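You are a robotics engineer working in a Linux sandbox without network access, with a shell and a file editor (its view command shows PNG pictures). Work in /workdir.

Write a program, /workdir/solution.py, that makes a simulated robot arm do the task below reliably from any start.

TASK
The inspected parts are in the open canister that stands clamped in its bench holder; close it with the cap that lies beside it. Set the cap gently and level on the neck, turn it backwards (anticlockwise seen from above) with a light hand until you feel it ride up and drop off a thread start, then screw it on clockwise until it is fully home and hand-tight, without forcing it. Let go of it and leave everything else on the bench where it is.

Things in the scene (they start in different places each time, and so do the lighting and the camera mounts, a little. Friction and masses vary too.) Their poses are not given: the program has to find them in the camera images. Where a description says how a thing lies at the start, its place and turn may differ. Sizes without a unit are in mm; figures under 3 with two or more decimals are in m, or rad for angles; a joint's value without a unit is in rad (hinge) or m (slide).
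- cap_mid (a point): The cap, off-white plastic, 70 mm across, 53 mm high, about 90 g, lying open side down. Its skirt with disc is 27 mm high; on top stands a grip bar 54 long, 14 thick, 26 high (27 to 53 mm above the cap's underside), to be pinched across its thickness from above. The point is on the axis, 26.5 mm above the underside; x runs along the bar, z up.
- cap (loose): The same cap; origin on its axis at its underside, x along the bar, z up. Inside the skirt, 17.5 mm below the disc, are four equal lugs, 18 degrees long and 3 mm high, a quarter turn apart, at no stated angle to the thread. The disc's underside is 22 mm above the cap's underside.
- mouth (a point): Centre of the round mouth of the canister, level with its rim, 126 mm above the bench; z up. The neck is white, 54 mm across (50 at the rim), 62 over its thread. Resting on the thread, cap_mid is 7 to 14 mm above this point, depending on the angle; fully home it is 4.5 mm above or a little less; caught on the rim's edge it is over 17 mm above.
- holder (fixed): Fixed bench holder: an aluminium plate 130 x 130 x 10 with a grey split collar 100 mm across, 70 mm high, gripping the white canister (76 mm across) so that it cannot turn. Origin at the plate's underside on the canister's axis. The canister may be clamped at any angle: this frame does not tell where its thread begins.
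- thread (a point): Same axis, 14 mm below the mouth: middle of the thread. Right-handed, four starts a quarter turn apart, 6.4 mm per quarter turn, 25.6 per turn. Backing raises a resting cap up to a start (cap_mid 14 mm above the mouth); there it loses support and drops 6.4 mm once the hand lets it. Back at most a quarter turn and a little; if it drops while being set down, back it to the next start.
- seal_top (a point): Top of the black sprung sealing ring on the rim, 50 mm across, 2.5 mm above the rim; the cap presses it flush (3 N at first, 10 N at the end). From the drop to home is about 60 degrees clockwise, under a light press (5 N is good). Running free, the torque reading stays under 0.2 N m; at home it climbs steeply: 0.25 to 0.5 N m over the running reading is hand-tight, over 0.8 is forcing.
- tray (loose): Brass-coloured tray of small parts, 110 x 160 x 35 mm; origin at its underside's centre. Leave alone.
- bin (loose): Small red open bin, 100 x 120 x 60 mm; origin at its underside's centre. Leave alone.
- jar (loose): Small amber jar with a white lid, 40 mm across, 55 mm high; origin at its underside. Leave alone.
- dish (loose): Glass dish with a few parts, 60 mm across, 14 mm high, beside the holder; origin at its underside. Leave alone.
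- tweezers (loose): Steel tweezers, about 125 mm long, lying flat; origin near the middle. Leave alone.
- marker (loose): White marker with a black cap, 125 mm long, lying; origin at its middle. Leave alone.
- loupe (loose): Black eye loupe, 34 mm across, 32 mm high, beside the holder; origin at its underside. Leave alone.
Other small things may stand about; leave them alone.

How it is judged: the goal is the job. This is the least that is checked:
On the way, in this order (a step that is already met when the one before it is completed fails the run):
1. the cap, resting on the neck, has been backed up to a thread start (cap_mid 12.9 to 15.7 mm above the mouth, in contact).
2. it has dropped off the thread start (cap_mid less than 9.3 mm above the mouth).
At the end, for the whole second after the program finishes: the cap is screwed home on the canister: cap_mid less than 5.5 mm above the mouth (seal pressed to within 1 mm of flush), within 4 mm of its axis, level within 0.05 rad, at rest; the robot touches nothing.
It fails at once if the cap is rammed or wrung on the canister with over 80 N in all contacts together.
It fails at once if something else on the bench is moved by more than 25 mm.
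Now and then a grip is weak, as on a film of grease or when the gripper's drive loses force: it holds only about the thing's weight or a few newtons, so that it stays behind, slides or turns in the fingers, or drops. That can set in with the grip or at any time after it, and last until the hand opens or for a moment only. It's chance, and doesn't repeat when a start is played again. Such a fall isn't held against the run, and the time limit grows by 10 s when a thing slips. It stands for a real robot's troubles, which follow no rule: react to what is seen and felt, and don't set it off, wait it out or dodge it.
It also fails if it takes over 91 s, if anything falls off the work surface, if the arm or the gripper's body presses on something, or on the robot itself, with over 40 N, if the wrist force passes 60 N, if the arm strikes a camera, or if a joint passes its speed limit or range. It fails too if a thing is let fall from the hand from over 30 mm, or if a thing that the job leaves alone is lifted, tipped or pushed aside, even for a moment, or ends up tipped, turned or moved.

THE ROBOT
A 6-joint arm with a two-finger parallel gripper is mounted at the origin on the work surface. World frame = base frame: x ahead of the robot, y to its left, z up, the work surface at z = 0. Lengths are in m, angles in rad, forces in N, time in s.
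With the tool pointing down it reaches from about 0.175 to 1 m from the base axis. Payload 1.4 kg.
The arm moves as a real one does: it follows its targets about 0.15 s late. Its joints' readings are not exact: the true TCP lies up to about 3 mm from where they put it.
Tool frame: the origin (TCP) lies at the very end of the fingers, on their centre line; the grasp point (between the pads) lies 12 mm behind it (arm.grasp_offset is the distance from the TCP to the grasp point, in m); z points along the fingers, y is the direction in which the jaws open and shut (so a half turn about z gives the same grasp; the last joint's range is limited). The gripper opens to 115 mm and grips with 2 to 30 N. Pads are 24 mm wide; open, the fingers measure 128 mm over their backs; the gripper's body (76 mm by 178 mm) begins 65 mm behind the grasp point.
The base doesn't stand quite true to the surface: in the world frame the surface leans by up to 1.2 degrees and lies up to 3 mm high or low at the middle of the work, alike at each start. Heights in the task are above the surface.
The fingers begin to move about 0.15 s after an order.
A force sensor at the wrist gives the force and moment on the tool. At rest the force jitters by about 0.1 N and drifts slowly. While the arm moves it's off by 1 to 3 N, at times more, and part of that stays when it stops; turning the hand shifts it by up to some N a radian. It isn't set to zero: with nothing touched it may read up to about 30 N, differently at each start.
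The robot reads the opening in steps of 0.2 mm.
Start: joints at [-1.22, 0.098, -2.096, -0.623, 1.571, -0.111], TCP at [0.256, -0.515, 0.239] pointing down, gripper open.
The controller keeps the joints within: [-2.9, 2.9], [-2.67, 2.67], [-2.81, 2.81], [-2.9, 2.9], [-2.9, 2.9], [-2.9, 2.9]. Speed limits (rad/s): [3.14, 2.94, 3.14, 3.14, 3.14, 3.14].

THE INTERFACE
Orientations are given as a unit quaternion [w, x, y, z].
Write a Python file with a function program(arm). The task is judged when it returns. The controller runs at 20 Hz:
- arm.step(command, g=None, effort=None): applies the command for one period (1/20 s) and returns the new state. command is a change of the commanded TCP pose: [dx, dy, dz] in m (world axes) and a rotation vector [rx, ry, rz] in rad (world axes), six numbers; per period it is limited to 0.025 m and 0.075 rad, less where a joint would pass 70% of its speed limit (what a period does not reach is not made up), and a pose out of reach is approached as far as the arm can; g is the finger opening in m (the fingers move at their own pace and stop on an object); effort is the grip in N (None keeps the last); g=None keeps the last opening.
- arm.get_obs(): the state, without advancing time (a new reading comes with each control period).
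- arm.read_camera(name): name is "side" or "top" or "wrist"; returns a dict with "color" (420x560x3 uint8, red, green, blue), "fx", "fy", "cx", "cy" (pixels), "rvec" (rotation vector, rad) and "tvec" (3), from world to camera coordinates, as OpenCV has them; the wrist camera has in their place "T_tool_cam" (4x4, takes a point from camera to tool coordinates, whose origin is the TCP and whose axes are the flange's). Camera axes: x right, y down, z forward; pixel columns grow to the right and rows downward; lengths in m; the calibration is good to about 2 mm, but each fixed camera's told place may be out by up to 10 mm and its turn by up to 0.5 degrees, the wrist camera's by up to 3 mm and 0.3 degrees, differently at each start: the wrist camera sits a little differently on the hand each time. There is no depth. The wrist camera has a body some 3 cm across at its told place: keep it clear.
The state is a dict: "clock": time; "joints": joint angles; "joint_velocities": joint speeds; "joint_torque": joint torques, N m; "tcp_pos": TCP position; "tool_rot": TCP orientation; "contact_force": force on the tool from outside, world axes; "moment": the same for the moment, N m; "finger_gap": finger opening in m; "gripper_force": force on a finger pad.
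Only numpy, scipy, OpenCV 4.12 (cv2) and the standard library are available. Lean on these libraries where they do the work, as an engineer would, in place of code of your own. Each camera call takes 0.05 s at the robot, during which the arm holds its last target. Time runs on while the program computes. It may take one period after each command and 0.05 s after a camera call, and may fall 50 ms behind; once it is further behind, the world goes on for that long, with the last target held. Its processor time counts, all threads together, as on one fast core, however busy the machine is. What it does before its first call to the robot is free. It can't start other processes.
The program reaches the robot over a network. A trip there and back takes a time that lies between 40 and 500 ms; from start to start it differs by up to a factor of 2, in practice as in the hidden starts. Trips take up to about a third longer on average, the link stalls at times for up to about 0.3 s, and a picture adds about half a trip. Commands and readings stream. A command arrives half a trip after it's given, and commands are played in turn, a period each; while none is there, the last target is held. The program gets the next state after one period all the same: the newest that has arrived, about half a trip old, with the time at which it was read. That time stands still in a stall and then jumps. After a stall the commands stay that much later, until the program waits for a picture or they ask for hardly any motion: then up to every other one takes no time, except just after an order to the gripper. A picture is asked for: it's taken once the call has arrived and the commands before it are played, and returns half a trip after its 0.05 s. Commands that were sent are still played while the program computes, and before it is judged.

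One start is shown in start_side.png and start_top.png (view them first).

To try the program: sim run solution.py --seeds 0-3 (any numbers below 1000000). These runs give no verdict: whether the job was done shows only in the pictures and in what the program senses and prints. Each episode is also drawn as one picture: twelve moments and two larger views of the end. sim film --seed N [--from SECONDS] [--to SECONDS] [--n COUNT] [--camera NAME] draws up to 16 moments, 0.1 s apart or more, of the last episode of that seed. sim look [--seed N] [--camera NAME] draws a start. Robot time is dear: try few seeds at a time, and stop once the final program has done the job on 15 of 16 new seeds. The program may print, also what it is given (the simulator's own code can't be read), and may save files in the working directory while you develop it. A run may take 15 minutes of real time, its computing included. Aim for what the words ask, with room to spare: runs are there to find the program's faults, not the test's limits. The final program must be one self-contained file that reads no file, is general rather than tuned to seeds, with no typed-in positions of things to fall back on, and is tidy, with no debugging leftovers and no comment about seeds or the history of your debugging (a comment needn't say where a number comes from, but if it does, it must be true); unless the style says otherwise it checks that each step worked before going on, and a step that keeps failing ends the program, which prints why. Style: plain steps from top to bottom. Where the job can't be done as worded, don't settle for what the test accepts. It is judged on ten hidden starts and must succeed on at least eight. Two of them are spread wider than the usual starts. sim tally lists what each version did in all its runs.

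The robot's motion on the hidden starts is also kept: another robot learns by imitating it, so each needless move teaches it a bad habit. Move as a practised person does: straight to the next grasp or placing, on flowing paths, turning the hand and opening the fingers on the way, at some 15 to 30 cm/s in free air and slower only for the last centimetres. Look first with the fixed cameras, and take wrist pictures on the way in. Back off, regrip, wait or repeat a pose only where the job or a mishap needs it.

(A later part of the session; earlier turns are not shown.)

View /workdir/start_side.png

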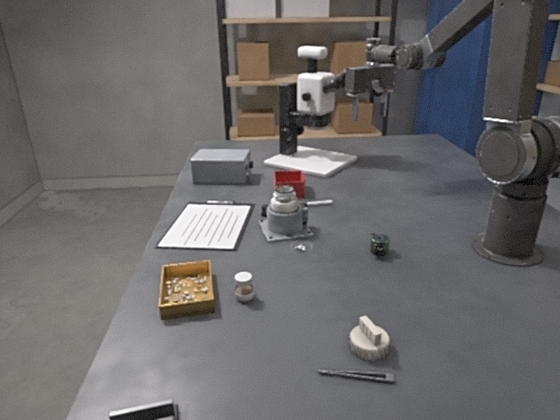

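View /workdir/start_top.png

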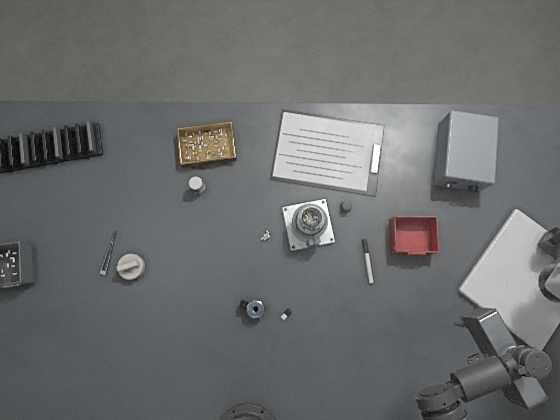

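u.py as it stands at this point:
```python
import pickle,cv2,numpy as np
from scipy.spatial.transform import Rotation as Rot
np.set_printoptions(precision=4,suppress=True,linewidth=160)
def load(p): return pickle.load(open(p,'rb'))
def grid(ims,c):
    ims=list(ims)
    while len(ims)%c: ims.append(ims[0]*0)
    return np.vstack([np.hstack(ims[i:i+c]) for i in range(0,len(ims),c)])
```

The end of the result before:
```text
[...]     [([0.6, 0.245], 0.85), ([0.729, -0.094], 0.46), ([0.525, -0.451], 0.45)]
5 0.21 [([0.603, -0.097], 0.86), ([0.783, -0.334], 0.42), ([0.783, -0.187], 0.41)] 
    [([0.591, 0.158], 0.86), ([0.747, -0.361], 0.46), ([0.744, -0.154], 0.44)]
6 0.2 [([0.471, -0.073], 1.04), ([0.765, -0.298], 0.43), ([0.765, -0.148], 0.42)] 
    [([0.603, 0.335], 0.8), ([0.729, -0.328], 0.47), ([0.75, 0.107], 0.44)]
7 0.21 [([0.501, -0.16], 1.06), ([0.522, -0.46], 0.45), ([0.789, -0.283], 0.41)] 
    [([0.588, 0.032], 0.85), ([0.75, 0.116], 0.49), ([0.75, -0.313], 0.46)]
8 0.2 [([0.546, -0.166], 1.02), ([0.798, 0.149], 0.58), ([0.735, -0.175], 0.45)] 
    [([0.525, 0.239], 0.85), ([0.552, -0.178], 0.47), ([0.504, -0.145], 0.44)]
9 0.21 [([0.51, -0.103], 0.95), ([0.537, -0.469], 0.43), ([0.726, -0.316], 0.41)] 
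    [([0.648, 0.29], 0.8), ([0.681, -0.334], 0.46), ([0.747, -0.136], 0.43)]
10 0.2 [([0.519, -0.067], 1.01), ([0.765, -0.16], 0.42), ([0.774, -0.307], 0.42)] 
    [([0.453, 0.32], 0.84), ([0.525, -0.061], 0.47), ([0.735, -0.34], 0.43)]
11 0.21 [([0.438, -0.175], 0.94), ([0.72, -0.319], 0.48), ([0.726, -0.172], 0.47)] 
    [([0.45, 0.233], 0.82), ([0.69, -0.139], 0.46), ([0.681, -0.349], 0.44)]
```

```bash
cd /workdir; cat vis.py > exp1.py; cat >> exp1.py <<'E'
import pickle
def down(yaw): return turn(yaw)*Rot.from_rotvec([np.pi,0,0])
def program(arm):
    o=arm.get_obs(); S=dict(p=o['tcp_pos'].copy(),r=Rot.from_quat(o['tool_rot'],scalar_first=True)); log=[];pics=[]
    def step(p,r,g=None):
        o=arm.step(np.r_[p-S['p'],(r*S['r'].inv()).as_rotvec()],g);S.update(p=p,r=r);log.append((p,r.as_quat(),o));return o
    def move(p,r,T,via=None,g=None):
        p0,r0=S['p'],S['r'];rv=(r*r0.inv()).as_rotvec();via=(p0+p)/2 if via is None else via
        for t in np.linspace(0,1,int(T*20)+1)[1:]:
            s=t*t*(3-2*t);step((1-s)**2*p0+2*s*(1-s)*via+s*s*p,Rot.from_rotvec(rv*s)*r0,g)
    def hold(n):
        for _ in range(n):o=step(S['p'],S['r'])
        return o
    def pic():
        hold(5);s=arm.read_camera('wrist');o=arm.get_obs();pics.append((s,o,hold(3)))
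    ts=arm.read_camera('top');top=fixed_view(ts)
    h=holder_map(top)[0];c=cap_map(top)
    h=GRID[np.unravel_index(h.argmax(),h.shape)];c=GRID[np.unravel_index(c.argmax(),c.shape)]
    y=-1.2
    move(np.r_[h-.06*np.array([np.cos(y),np.sin(y)]),.18],down(y),2.5,via=np.r_[h,.24]);pic()
    move(np.r_[c,.09],down(0),2.2,via=np.r_[c,.2],g=.045);pic()
    move(np.r_[c,.063],down(0),1,g=0);f0=hold(15)['contact_force'][2]
    for k in range(200):
        o=step(S['p']-UP*.00025,S['r'])
        if o['contact_force'][2]-f0>8:break
    hold(15);move(S['p']+UP*.012,S['r'],2.5);hold(10)
    pickle.dump(dict(h=h,c=c,log=log,pics=pics),open('data/e1_%d.pkl'%round(h[0]*1000),'wb'))
E
sim run exp1.py --seeds 0-2; python3 - <<'E'
from u import *; import glob
F=sorted(glob.glob('data/e1_*'));D=[load(f) for f in F]
cv2.imwrite('pics/z.png',grid([cv2.resize(p[0]['color'][...,::-1],None,fx=1.6,fy=1.6,interpolation=cv2.INTER_CUBIC) for d in D for p in d['pics']],2))
d=D[0]
for k,(p,r,o) in enumerate(d['log']):
    if k%3==0: print(k,o['clock'],(p*1e3).round(1),((o['tcp_pos']-p)*1e3).round(2),o['contact_force'].round(1),o['moment'].round(2))
E
```

View /workdir/pics/z.png

```text
seed 0: ran (15.18 s, 0.2 s of it while the program computed)
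  peaks (forces smoothed over 0.04 s; joint_speed as a share of its limit): {'wrist_N': 34.59, 'joint_speed': 0.27}
seed 1: ran (14.81 s, 0.19 s of it while the program computed)
  peaks (forces smoothed over 0.04 s; joint_speed as a share of its limit): {'wrist_N': 28.71, 'joint_speed': 0.34}
seed 2: ran (15.37 s, 0.19 s of it while the program computed)
  peaks (forces smoothed over 0.04 s; joint_speed as a share of its limit): {'wrist_N': 19.61, 'joint_speed': 0.28}
seed 0 drawn, picture: /workdir/pics/film_15_0.png
seed 1 drawn, picture: /workdir/pics/film_15_1.png
seed 2 drawn, picture: /workdir/pics/film_15_2.png
3 run
0 0.5 [ 256.6 -513.4  238.1] [-0.39 -1.3   0.01] [ 0.7 -4.4 -1.9] [ 0.02 -0.    0.01]
3 0.625 [ 262.2 -495.   238.1] [ -6.   -19.72  -0.04] [ 0.7 -4.4 -2. ] [ 0.02 -0.   -0.  ]
6 0.8 [ 273.4 -457.8  238.1] [-16.92 -56.25   0.09] [ 0.3 -5.2 -1.8] [-0.03  0.01  0.  ]
9 0.9417 [ 288.8 -406.3  237.8] [-28.67 -95.98   0.08] [-0.2 -4.4 -2.2] [-0.03  0.02  0.01]
12 1.0917 [ 306.8 -345.2  237. ] [ -38.46 -128.69    1.01] [-1.2 -4.  -1.9] [-0.01  0.    0.  ]
15 1.25 [ 325.8 -279.1  235.4] [ -43.57 -151.17    3.15] [ 0.5 -4.5 -1.9] [-0.03  0.02  0.01]
18 1.3833 [ 344.4 -212.4  232.8] [ -47.3  -168.11    5.34] [ 2.5 -3.5 -0.8] [-0.01  0.    0.01]
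21 1.55 [ 361.3 -148.6  229.2] [ -43.65 -161.42    8.07] [ 0.2 -3.1 -1.6] [ 0.02 -0.   -0.  ]
24 1.6833 [375.9 -90.7 224.5] [ -41.39 -160.45   11.27] [-0.2 -3.9 -1.8] [ 0.02  0.01 -0.01]
27 1.8167 [387.3 -40.6 218.8] [ -36.87 -152.33   14.62] [ 1.4 -2.1 -0.3] [0.02 0.   0.  ]
30 1.975 [395.6   0.4 212.3] [ -28.51 -128.2    16.8 ] [ 0.5 -3.  -1.3] [ 0.04 -0.01  0.  ]
33 2.1417 [400.8  32.2 205.4] [-19.19 -99.45  18.6 ] [ 1.  -1.1 -2.7] [0.04 0.01 0.01]
36 2.3 [403.2  55.4 198.4] [-12.05 -74.33  18.63] [ 2.5 -3.4 -1.5] [0.03 0.01 0.  ]
39 2.4083 [403.7  71.  191.8] [ -8.1  -62.75  19.72] [ 1.1 -5.  -1. ] [ 0.03 -0.01 -0.  ]
42 2.5917 [403.   80.6 186.2] [ -2.44 -37.17  16.7 ] [ 1.  -2.8 -1.9] [0.03 0.   0.01]
45 2.7333 [402.   85.7 182.2] [  0.04 -23.58  14.31] [ 0.4 -4.7 -1.1] [0.03 0.01 0.  ]
48 2.9 [401.3  87.8 180.1] [  1.73 -11.67  10.17] [ 0.2 -3.9 -1.8] [ 0.03 -0.   -0.  ]
51 3.05 [401.3  87.9 180. ] [ 0.98 -4.91  4.81] [ 0.6 -5.  -2.5] [ 0.02 -0.    0.01]
54 3.1917 [401.3  87.9 180. ] [ 0.17 -1.65  1.64] [ 1.  -4.3 -2.5] [0.02 0.   0.01]
57 3.725 [401.3  87.9 180. ] [ 0.12 -0.22  0.62] [ 0.8 -4.1 -2.1] [0.02 0.01 0.02]
60 3.875 [402.   94.3 180.5] [-0.65 -6.54  0.03] [ 0.6 -4.  -2.1] [0.02 0.01 0.01]
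63 4.0417 [404.  111.8 181.7] [ -2.71 -23.81  -1.21] [ 0.6 -4.  -2. ] [ 0.01  0.01 -0.  ]
66 4.1833 [406.9 137.4 182.8] [ -5.93 -45.57  -2.63] [ 0.3 -4.8 -2. ] [-0.02  0.02 -0.  ]
69 4.325 [410.5 167.9 183. ] [ -7.52 -64.67  -1.44] [ 1.1 -4.5 -1.8] [ 0.02  0.01 -0.01]
72 4.4833 [414.2 200.3 181.3] [ -8.75 -77.25   1.46] [ 0.6 -4.1 -1.3] [-0.02  0.01 -0.  ]
75 4.6333 [417.8 231.8 177.3] [ -9.29 -81.63   6.22] [ 3.6 -4.4 -1.8] [ 0.    0.01 -0.01]
78 4.7917 [421.1 260.2 170.4] [ -8.63 -76.95  12.51] [-0.3 -5.  -1.3] [ 0.02  0.01 -0.01]
81 4.925 [423.8 284.  160.8] [ -8.09 -72.17  19.81] [ 0.2 -3.9 -3.1] [ 0.02  0.02 -0.01]
84 5.0583 [425.9 302.4 148.8] [ -7.12 -63.26  27.4 ] [-1.4 -4.  -2. ] [ 0.02  0.02 -0.02]
87 5.225 [427.4 315.2 135.2] [ -5.24 -46.01  32.32] [ 1.3 -2.2 -1.6] [ 0.03  0.03 -0.03]
90 5.375 [428.3 323.1 121.2] [ -3.75 -32.    35.7 ] [ 0.3 -4.2 -3.8] [ 0.01  0.02 -0.04]
93 5.525 [428.8 327.2 108.2] [ -2.51 -19.79  36.06] [ 1.9 -3.8 -0.7] [ 0.02  0.02 -0.03]
96 5.6833 [429.  328.7  97.7] [-1.47 -9.97 32.53] [ 1.2 -3.2 -3. ] [ 0.03  0.02 -0.04]
99 5.8333 [429.  329.   91.3] [-0.88 -3.82 25.11] [ 1.2 -3.6 -1.9] [ 0.01  0.03 -0.04]
102 5.9667 [429. 329.  90.] [-0.72 -0.99 15.25] [-0.5 -4.1 -2.7] [ 0.01  0.03 -0.06]
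105 6.1417 [429. 329.  90.] [-0.51  0.35  4.51] [ 1.3 -3.  -1.9] [ 0.01  0.03 -0.04]
108 6.6333 [429. 329.  90.] [-0.04  0.31  0.74] [ 0.9 -3.6 -1.9] [-0.01  0.03 -0.05]
111 6.7917 [429.  329.   89.2] [0.07 0.04 1.45] [ 0.9 -3.5 -2. ] [ 0.    0.03 -0.06]
114 6.9333 [429.  329.   85.8] [ 0.11 -0.06  4.9 ] [ 0.7 -3.4 -2. ] [ 0.    0.03 -0.04]
117 7.0833 [429.  329.   80.5] [ 0.24 -0.02 10.17] [ 0.9 -3.5 -1.7] [-0.    0.03 -0.06]
120 7.25 [429.  329.   74.5] [ 0.33  0.03 13.6 ] [ 0.8 -3.8 -2. ] [ 0.    0.02 -0.05]
123 7.3833 [429.  329.   68.8] [ 0.09 -0.11 14.67] [ 0.4 -4.  -1.6] [ 0.01  0.04 -0.05]
126 7.55 [429.  329.   64.6] [-0.07 -0.2  12.52] [ 0.4 -4.2 -1.9] [ 0.    0.02 -0.06]
129 7.6833 [429. 329.  63.] [-0.02 -0.17  9.75] [ 1.  -4.6 -1.6] [ 0.01  0.02 -0.06]
132 7.8417 [429. 329.  63.] [-0.01 -0.16  4.58] [ 0.5 -3.  -1.4] [ 0.    0.03 -0.05]
135 8.0 [429. 329.  63.] [-0.14 -0.25  1.04] [ 0.9 -3.6 -1.6] [-0.01  0.03 -0.06]
138 8.1417 [429. 329.  63.] [-0.03 -0.16  0.52] [ 1.1 -3.7 -1.5] [ 0.    0.02 -0.06]
141 8.2917 [429. 329.  63.] [ 0.06 -0.11  0.6 ] [ 1.1 -3.6 -1.6] [ 0.    0.01 -0.06]
144 8.45 [429. 329.  63.] [ 0.07 -0.1   0.61] [ 1.2 -3.7 -1.7] [-0.    0.02 -0.06]
147 8.5417 [429.  329.   62.2] [ 0.07 -0.11  1.36] [ 1.1 -3.7 -1.7] [-0.    0.04 -0.06]
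150 8.7333 [429.  329.   61.5] [ 0.09 -0.1   2.12] [ 1.2 -3.7 -1.7] [-0.    0.02 -0.06]
153 8.9 [429.  329.   60.8] [ 0.09 -0.1   2.3 ] [ 0.8 -3.8 -1.9] [-0.01  0.03 -0.05]
156 9.0417 [429. 329.  60.] [ 0.   -0.15  2.18] [ 1.  -3.8 -2. ] [-0.01  0.04 -0.06]
159 9.175 [429.  329.   59.2] [-0.02 -0.16  2.29] [ 1.1 -3.8 -1.7] [-0.    0.03 -0.05]
162 9.3167 [429.  329.   58.5] [ 0.01 -0.14  2.51] [ 1.  -3.6 -1.9] [-0.    0.04 -0.06]
165 9.4583 [429.  329.   57.7] [0.31 0.15 3.09] [-2.5 -4.4  5.5] [-0.16  0.62 -0.04]
168 9.65 [429.  329.   57.5] [0.79 0.62 3.4 ] [-6.3 -5.8 14.3] [-0.39  1.33 -0.05]
171 9.7917 [429.  329.   57.5] [1.18 0.97 3.46] [-9.4 -6.7 21. ] [-0.56  1.82 -0.07]
174 9.9333 [429.  329.   57.5] [1.6  1.33 3.58] [-11.1  -6.6  24. ] [-0.62  2.13 -0.08]
177 10.0833 [429.  329.   57.5] [1.68 1.39 3.61] [-11.2  -6.7  24. ] [-0.62  2.14 -0.07]
180 10.25 [429.  329.   57.5] [1.69 1.39 3.61] [-11.2  -6.8  23.8] [-0.62  2.13 -0.08]
183 10.4 [429.  329.   57.6] [1.69 1.39 3.56] [-11.2  -6.7  23.8] [-0.6   2.11 -0.08]
186 10.5417 [429.  329.   57.8] [1.69 1.39 3.28] [-11.3  -6.8  23.8] [-0.61  2.13 -0.07]
189 10.6917 [429.  329.   58.3] [1.69 1.39 2.79] [-11.2  -6.8  23.8] [-0.61  2.13 -0.08]
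192 10.8417 [429. 329.  59.] [1.69 1.39 2.13] [-11.2  -6.8  23.8] [-0.62  2.13 -0.08]
195 11.0 [429.  329.   59.8] [1.68 1.39 1.31] [-11.3  -6.9  24. ] [-0.61  2.13 -0.08]
198 11.125 [429.  329.   60.7] [1.46 1.23 0.35] [-9.6 -6.5 20.5] [-0.57  1.87 -0.07]
201 11.2417 [429.  329.   61.7] [ 1.13  0.97 -0.7 ] [-7.2 -5.9 15.4] [-0.48  1.44 -0.07]
204 11.4333 [429.  329.   62.8] [ 0.56  0.45 -1.83] [-2.9 -5.1  5.4] [-0.22  0.67 -0.05]
207 11.5917 [429.  329.   63.9] [ 0.04 -0.07 -2.89] [ 1.  -3.7 -1.9] [ 0.01 -0.01 -0.05]
210 11.75 [429.  329.   64.9] [-0.12 -0.19 -2.83] [ 1.1 -3.9 -2. ] [-0.01  0.03 -0.05]
213 11.9 [429. 329.  66.] [ 0.03 -0.12 -2.28] [ 0.9 -3.6 -1.6] [-0.    0.03 -0.05]
216 12.0083 [429.  329.   66.9] [ 0.07 -0.1  -2.32] [ 1.5 -4.3 -2.1] [-0.    0.03 -0.05]
219 12.1833 [429.  329.   67.8] [ 0.07 -0.11 -1.91] [ 1.  -3.8 -1.8] [-0.01  0.03 -0.05]
222 12.3333 [429.  329.   68.5] [ 0.06 -0.12 -1.63] [ 1.2 -4.1 -1.9] [-0.    0.03 -0.06]
225 12.4833 [429. 329.  69.] [ 0.05 -0.12 -1.27] [ 0.7 -3.7 -1.6] [ 0.01  0.03 -0.05]
228 12.6417 [429.  329.   69.4] [ 0.05 -0.12 -0.8 ] [ 0.9 -3.6 -1.5] [-0.    0.02 -0.05]
231 12.7667 [429.  329.   69.5] [ 0.03 -0.13 -0.44] [ 0.6 -3.8 -1.4] [-0.    0.02 -0.06]
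234 12.9167 [429.  329.   69.5] [ 0.03 -0.14  0.05] [ 1.  -3.5 -1.5] [ 0.    0.03 -0.06]
237 13.1 [429.  329.   69.5] [ 0.03 -0.14  0.43] [ 0.9 -3.6 -1.7] [ 0.01  0.02 -0.05]
240 13.25 [429.  329.   69.5] [ 0.02 -0.15  0.45] [ 1.  -3.6 -1.7] [-0.01  0.03 -0.06]
```

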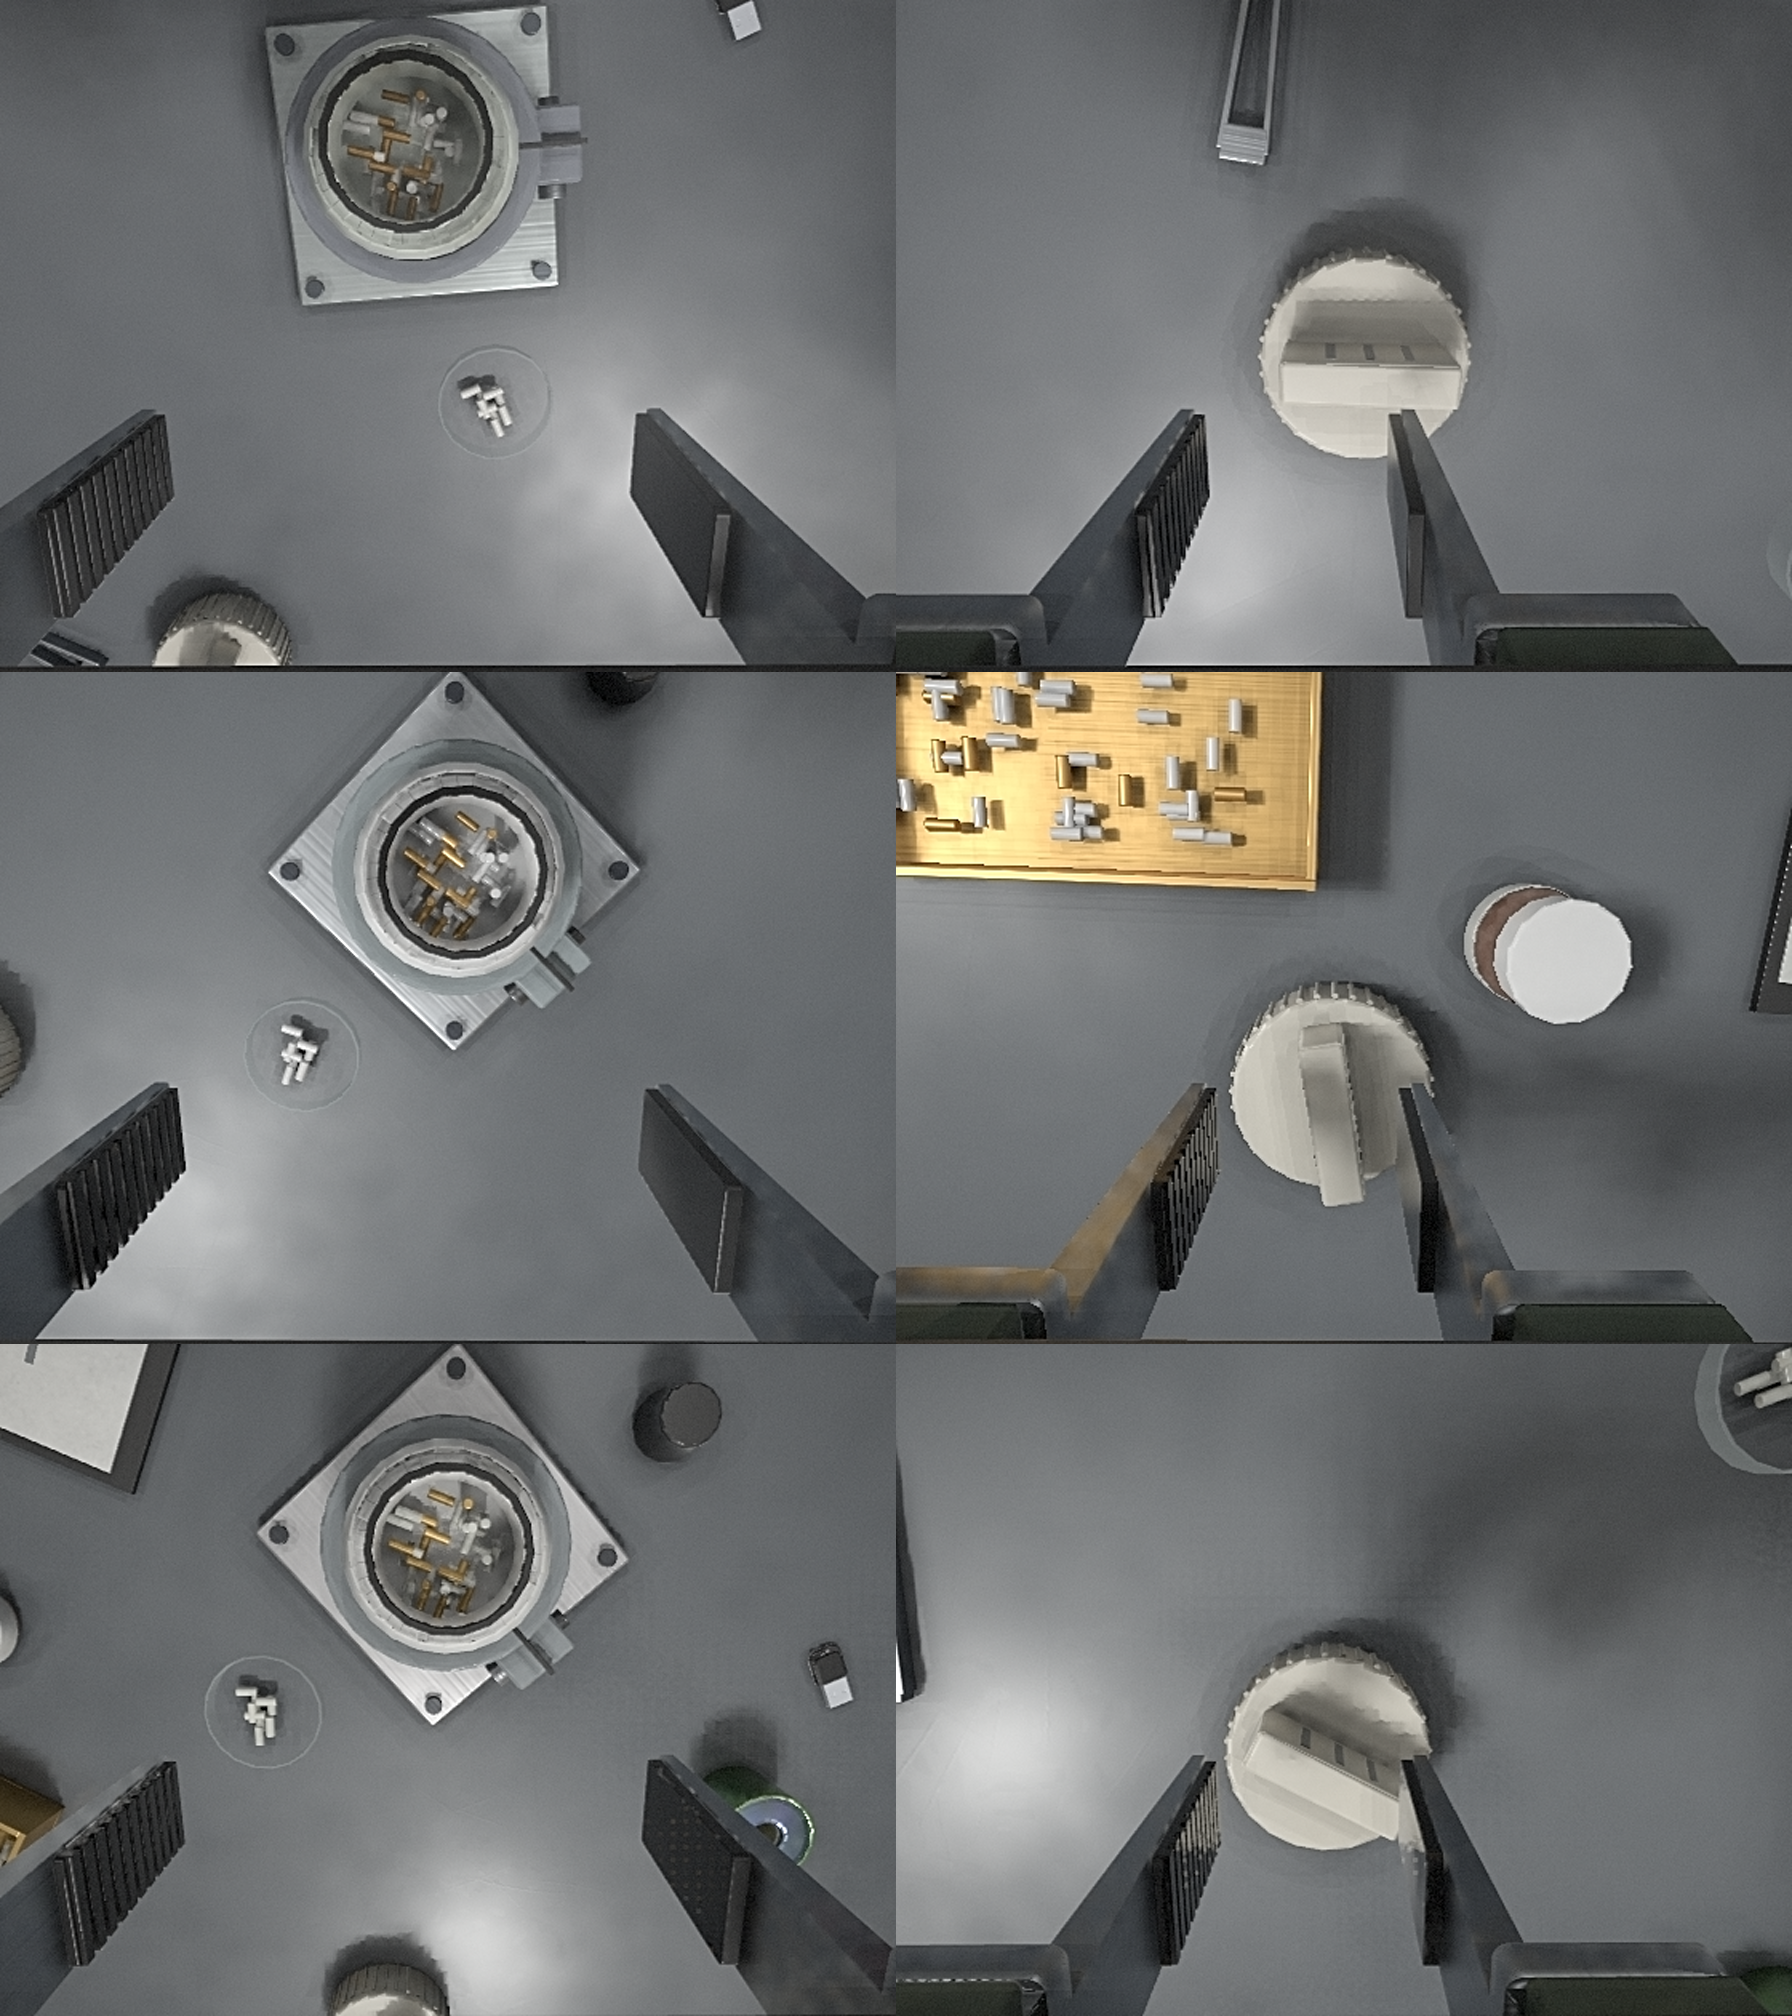

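```bash
cd /workdir; python3 - <<'E'
from u import *; import glob
F=sorted(glob.glob('data/e1_*'));D=[load(f) for f in F]
for d in D:
  print(d['c'],d['h'])
  for s,o,o2 in d['pics']: print(o['clock'],o2['clock'],(o['tcp_pos']-o2['tcp_pos'])*1e3, s.keys())
  L=d['log'];n=len(L)
  for k in range(n-86,n-30,3):
    p,r,o=L[k];print(k,o['clock'],(p[2]*1e3).round(2),(o['tcp_pos']*1e3).round(2),((Rot.from_quat(o['tool_rot'],scalar_first=True)*Rot.from_quat(r).inv()).as_rotvec()*1e3).round(1),o['contact_force'].round(1))
ims=[]
for d,(x,y),(u,v) in zip(D,[(258,92),(288,122),(280,122)],[(292,222),(272,260),(270,250)]):
    ims+=[cv2.resize(d['pics'][0][0]['color'][y-80:y+80,x-80:x+80,::-1],None,fx=4,fy=4,interpolation=cv2.INTER_CUBIC),cv2.resize(d['pics'][1][0]['color'][v-80:v+80,u-80:u+80,::-1],None,fx=4,fy=4,interpolation=cv2.INTER_CUBIC)]
cv2.imwrite('pics/z.png',grid(ims[::2]+ims[1::2],3))
E
```

View /workdir/pics/z.png

```text
[0.429 0.329] [0.423 0.032]
3.575 3.725 [ 0.047  -0.0832  0.1492] dict_keys(['color', 'fx', 'fy', 'cx', 'cy', 'T_tool_cam'])
6.5417 6.6833 [-0.1337  0.3154  0.0512] dict_keys(['color', 'fx', 'fy', 'cx', 'cy', 'T_tool_cam'])
156 9.0417 60.0 [429.   328.85  62.18] [-0.2 -1.1  0. ] [ 1.  -3.8 -2. ]
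159 9.175 59.25 [428.98 328.84  61.54] [-0.2 -1.   0. ] [ 1.1 -3.8 -1.7]
162 9.3167 58.5 [429.01 328.86  61.01] [-0.1 -1.1 -0. ] [ 1.  -3.6 -1.9]
165 9.4583 57.75 [429.31 329.15  60.84] [ 1.2 -2.5  0. ] [-2.5 -4.4  5.5]
168 9.65 57.5 [429.79 329.62  60.9 ] [ 3.3 -4.8  0.1] [-6.3 -5.8 14.3]
171 9.7917 57.5 [430.18 329.97  60.96] [ 4.9 -6.5  0.1] [-9.4 -6.7 21. ]
174 9.9333 57.5 [430.6  330.33  61.08] [ 6.2 -8.   0.1] [-11.1  -6.6  24. ]
177 10.0833 57.5 [430.68 330.39  61.11] [ 6.4 -8.3  0.1] [-11.2  -6.7  24. ]
180 10.25 57.5 [430.69 330.39  61.11] [ 6.4 -8.3  0.1] [-11.2  -6.8  23.8]
183 10.4 57.56 [430.69 330.39  61.11] [ 6.4 -8.3  0.1] [-11.2  -6.7  23.8]
186 10.5417 57.84 [430.69 330.39  61.11] [ 6.4 -8.3  0.1] [-11.3  -6.8  23.8]
189 10.6917 58.32 [430.69 330.39  61.11] [ 6.4 -8.3  0.1] [-11.2  -6.8  23.8]
192 10.8417 58.99 [430.69 330.39  61.11] [ 6.4 -8.3  0.1] [-11.2  -6.8  23.8]
195 11.0 59.8 [430.68 330.39  61.11] [ 6.4 -8.3  0.1] [-11.3  -6.9  24. ]
198 11.125 60.72 [430.46 330.23  61.07] [ 5.7 -7.2  0.1] [-9.6 -6.5 20.5]
201 11.2417 61.72 [430.13 329.97  61.03] [ 4.6 -5.7  0.1] [-7.2 -5.9 15.4]
204 11.4333 62.78 [429.56 329.45  60.96] [ 2.2 -3.   0. ] [-2.9 -5.1  5.4]
207 11.5917 63.86 [429.04 328.93  60.97] [-0.1 -0.7  0. ] [ 1.  -3.7 -1.9]
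210 11.75 64.93 [428.88 328.81  62.1 ] [-0.5 -0.3  0. ] [ 1.1 -3.9 -2. ]
[0.666 0.131] [ 0.45  -0.049]
3.5583 3.6917 [ 0.0606 -0.0815  0.1389] dict_keys(['color', 'fx', 'fy', 'cx', 'cy', 'T_tool_cam'])
6.5167 6.6417 [-0.0496 -0.0172 -0.0405] dict_keys(['color', 'fx', 'fy', 'cx', 'cy', 'T_tool_cam'])
168 9.6167 57.0 [665.98 130.86  59.2 ] [-0.1 -1.1 -0. ] [-0.3 -1.7 -6.5]
171 9.7583 56.25 [665.97 130.86  58.51] [-0.1 -1.  -0. ] [-0.3 -1.7 -6.4]
174 9.9167 55.5 [666.02 130.87  57.86] [-0.1 -1.3  0. ] [-1.1 -1.8 -4.7]
177 10.0667 54.75 [666.33 130.9   57.84] [ 0.  -2.6  0. ] [-3.  -1.8 -0. ]
180 10.225 54.5 [666.82 130.95  57.91] [ 0.2 -4.5  0. ] [-5.3 -2.2  4.5]
183 10.375 54.5 [667.4  131.    58.03] [ 0.4 -6.5  0. ] [-7.5 -2.4  8.7]
186 10.5 54.5 [667.86 131.05  58.14] [ 0.5 -7.9  0. ] [-8.4 -2.4 11.1]
189 10.6667 54.5 [667.99 131.06  58.18] [ 0.6 -8.3 -0. ] [-8.3 -2.4 11. ]
192 10.7917 54.5 [668.   131.06  58.19] [ 0.6 -8.4  0. ] [-8.4 -2.5 11.1]
195 10.9417 54.56 [668.   131.06  58.19] [ 0.6 -8.4  0. ] [-8.4 -2.4 11. ]
198 11.125 54.84 [668.   131.06  58.19] [ 0.6 -8.4 -0. ] [-8.3 -2.5 11.1]
201 11.225 55.32 [668.   131.06  58.19] [ 0.6 -8.4  0. ] [-8.3 -2.5 11. ]
204 11.3917 55.99 [668.   131.06  58.19] [ 0.6 -8.4  0. ] [-8.4 -2.5 11. ]
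207 11.575 56.8 [668.   131.06  58.19] [ 0.6 -8.4  0. ] [-8.3 -2.6 11.1]
210 11.7083 57.72 [667.87 131.05  58.16] [ 0.5 -7.8  0. ] [-7.9 -2.4 10.1]
213 11.85 58.72 [667.46 131.01  58.1 ] [ 0.4 -6.   0. ] [-5.7 -2.5  5.7]
216 12.025 59.78 [666.91 130.95  58.04] [ 0.1 -3.5 -0. ] [-3.1 -1.9 -0.8]
219 12.1667 60.86 [666.2  130.89  57.91] [-0.1 -1.   0. ] [-0.6 -1.1 -6.1]
222 12.3083 61.93 [665.81 130.84  58.71] [-0.2 -0.   0. ] [ 0.2 -1.6 -6.5]
[0.474 0.176] [ 0.54  -0.091]
3.6083 3.75 [ 0.0964 -0.0951  0.1858] dict_keys(['color', 'fx', 'fy', 'cx', 'cy', 'T_tool_cam'])
6.5667 6.725 [-0.033   0.3048  0.2999] dict_keys(['color', 'fx', 'fy', 'cx', 'cy', 'T_tool_cam'])
163 9.3917 58.25 [474.01 175.88  60.71] [-0.1 -1.1  0. ] [ 1.2  4.2 -7.3]
166 9.5667 57.5 [473.99 175.87  59.84] [-0.1 -1.1  0. ] [ 1.5  4.  -7.5]
169 9.7167 56.75 [473.97 175.87  59.09] [-0.1 -1.   0. ] [ 1.2  3.9 -7.7]
172 9.875 56.0 [474.21 175.94  58.69] [ 0.3 -2.2  0. ] [-2.7  3.5  0.2]
175 10.025 55.75 [474.69 176.09  58.75] [ 1.  -4.5  0. ] [-7.2  2.7  8.4]
178 10.175 55.75 [475.21 176.23  58.85] [ 1.6 -7.   0. ] [-11.6   1.8  18. ]
181 10.3167 55.75 [475.61 176.34  58.94] [ 2.1 -8.9  0.1] [-14.2   0.8  23.4]
184 10.4667 55.75 [475.67 176.36  58.97] [ 2.2 -9.2  0.1] [-14.    1.1  23.3]
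187 10.625 55.75 [475.69 176.36  58.97] [ 2.2 -9.2  0.1] [-14.1   1.   23.3]
190 10.75 55.81 [475.69 176.36  58.97] [ 2.2 -9.2  0.1] [-14.2   1.1  23.2]
193 10.925 56.09 [475.69 176.36  58.97] [ 2.2 -9.2  0.1] [-14.1   1.1  23.2]
196 11.075 56.57 [475.69 176.36  58.97] [ 2.2 -9.2  0.1] [-14.2   1.1  23.2]
199 11.175 57.24 [475.69 176.36  58.97] [ 2.2 -9.2  0.1] [-14.2   1.   23.2]
202 11.3583 58.05 [475.68 176.36  58.97] [ 2.2 -9.2  0.1] [-14.2   1.   23.4]
205 11.525 58.97 [475.26 176.25  58.88] [ 1.7 -7.2  0. ] [-10.7   1.7  15.7]
208 11.6667 59.97 [474.76 176.12  58.8 ] [ 1.2 -4.8  0. ] [-6.3  2.4  7.4]
211 11.7833 61.03 [474.32 176.01  58.74] [ 0.6 -2.7  0. ] [-2.1  3.  -0.6]
214 11.9583 62.11 [473.8  175.81  58.98] [-0.1 -0.1 -0.1] [ 2.   4.1 -7.7]
217 12.1083 63.18 [473.89 175.83  60.27] [-0.  -0.4 -0.1] [ 1.6  4.1 -7.6]
```

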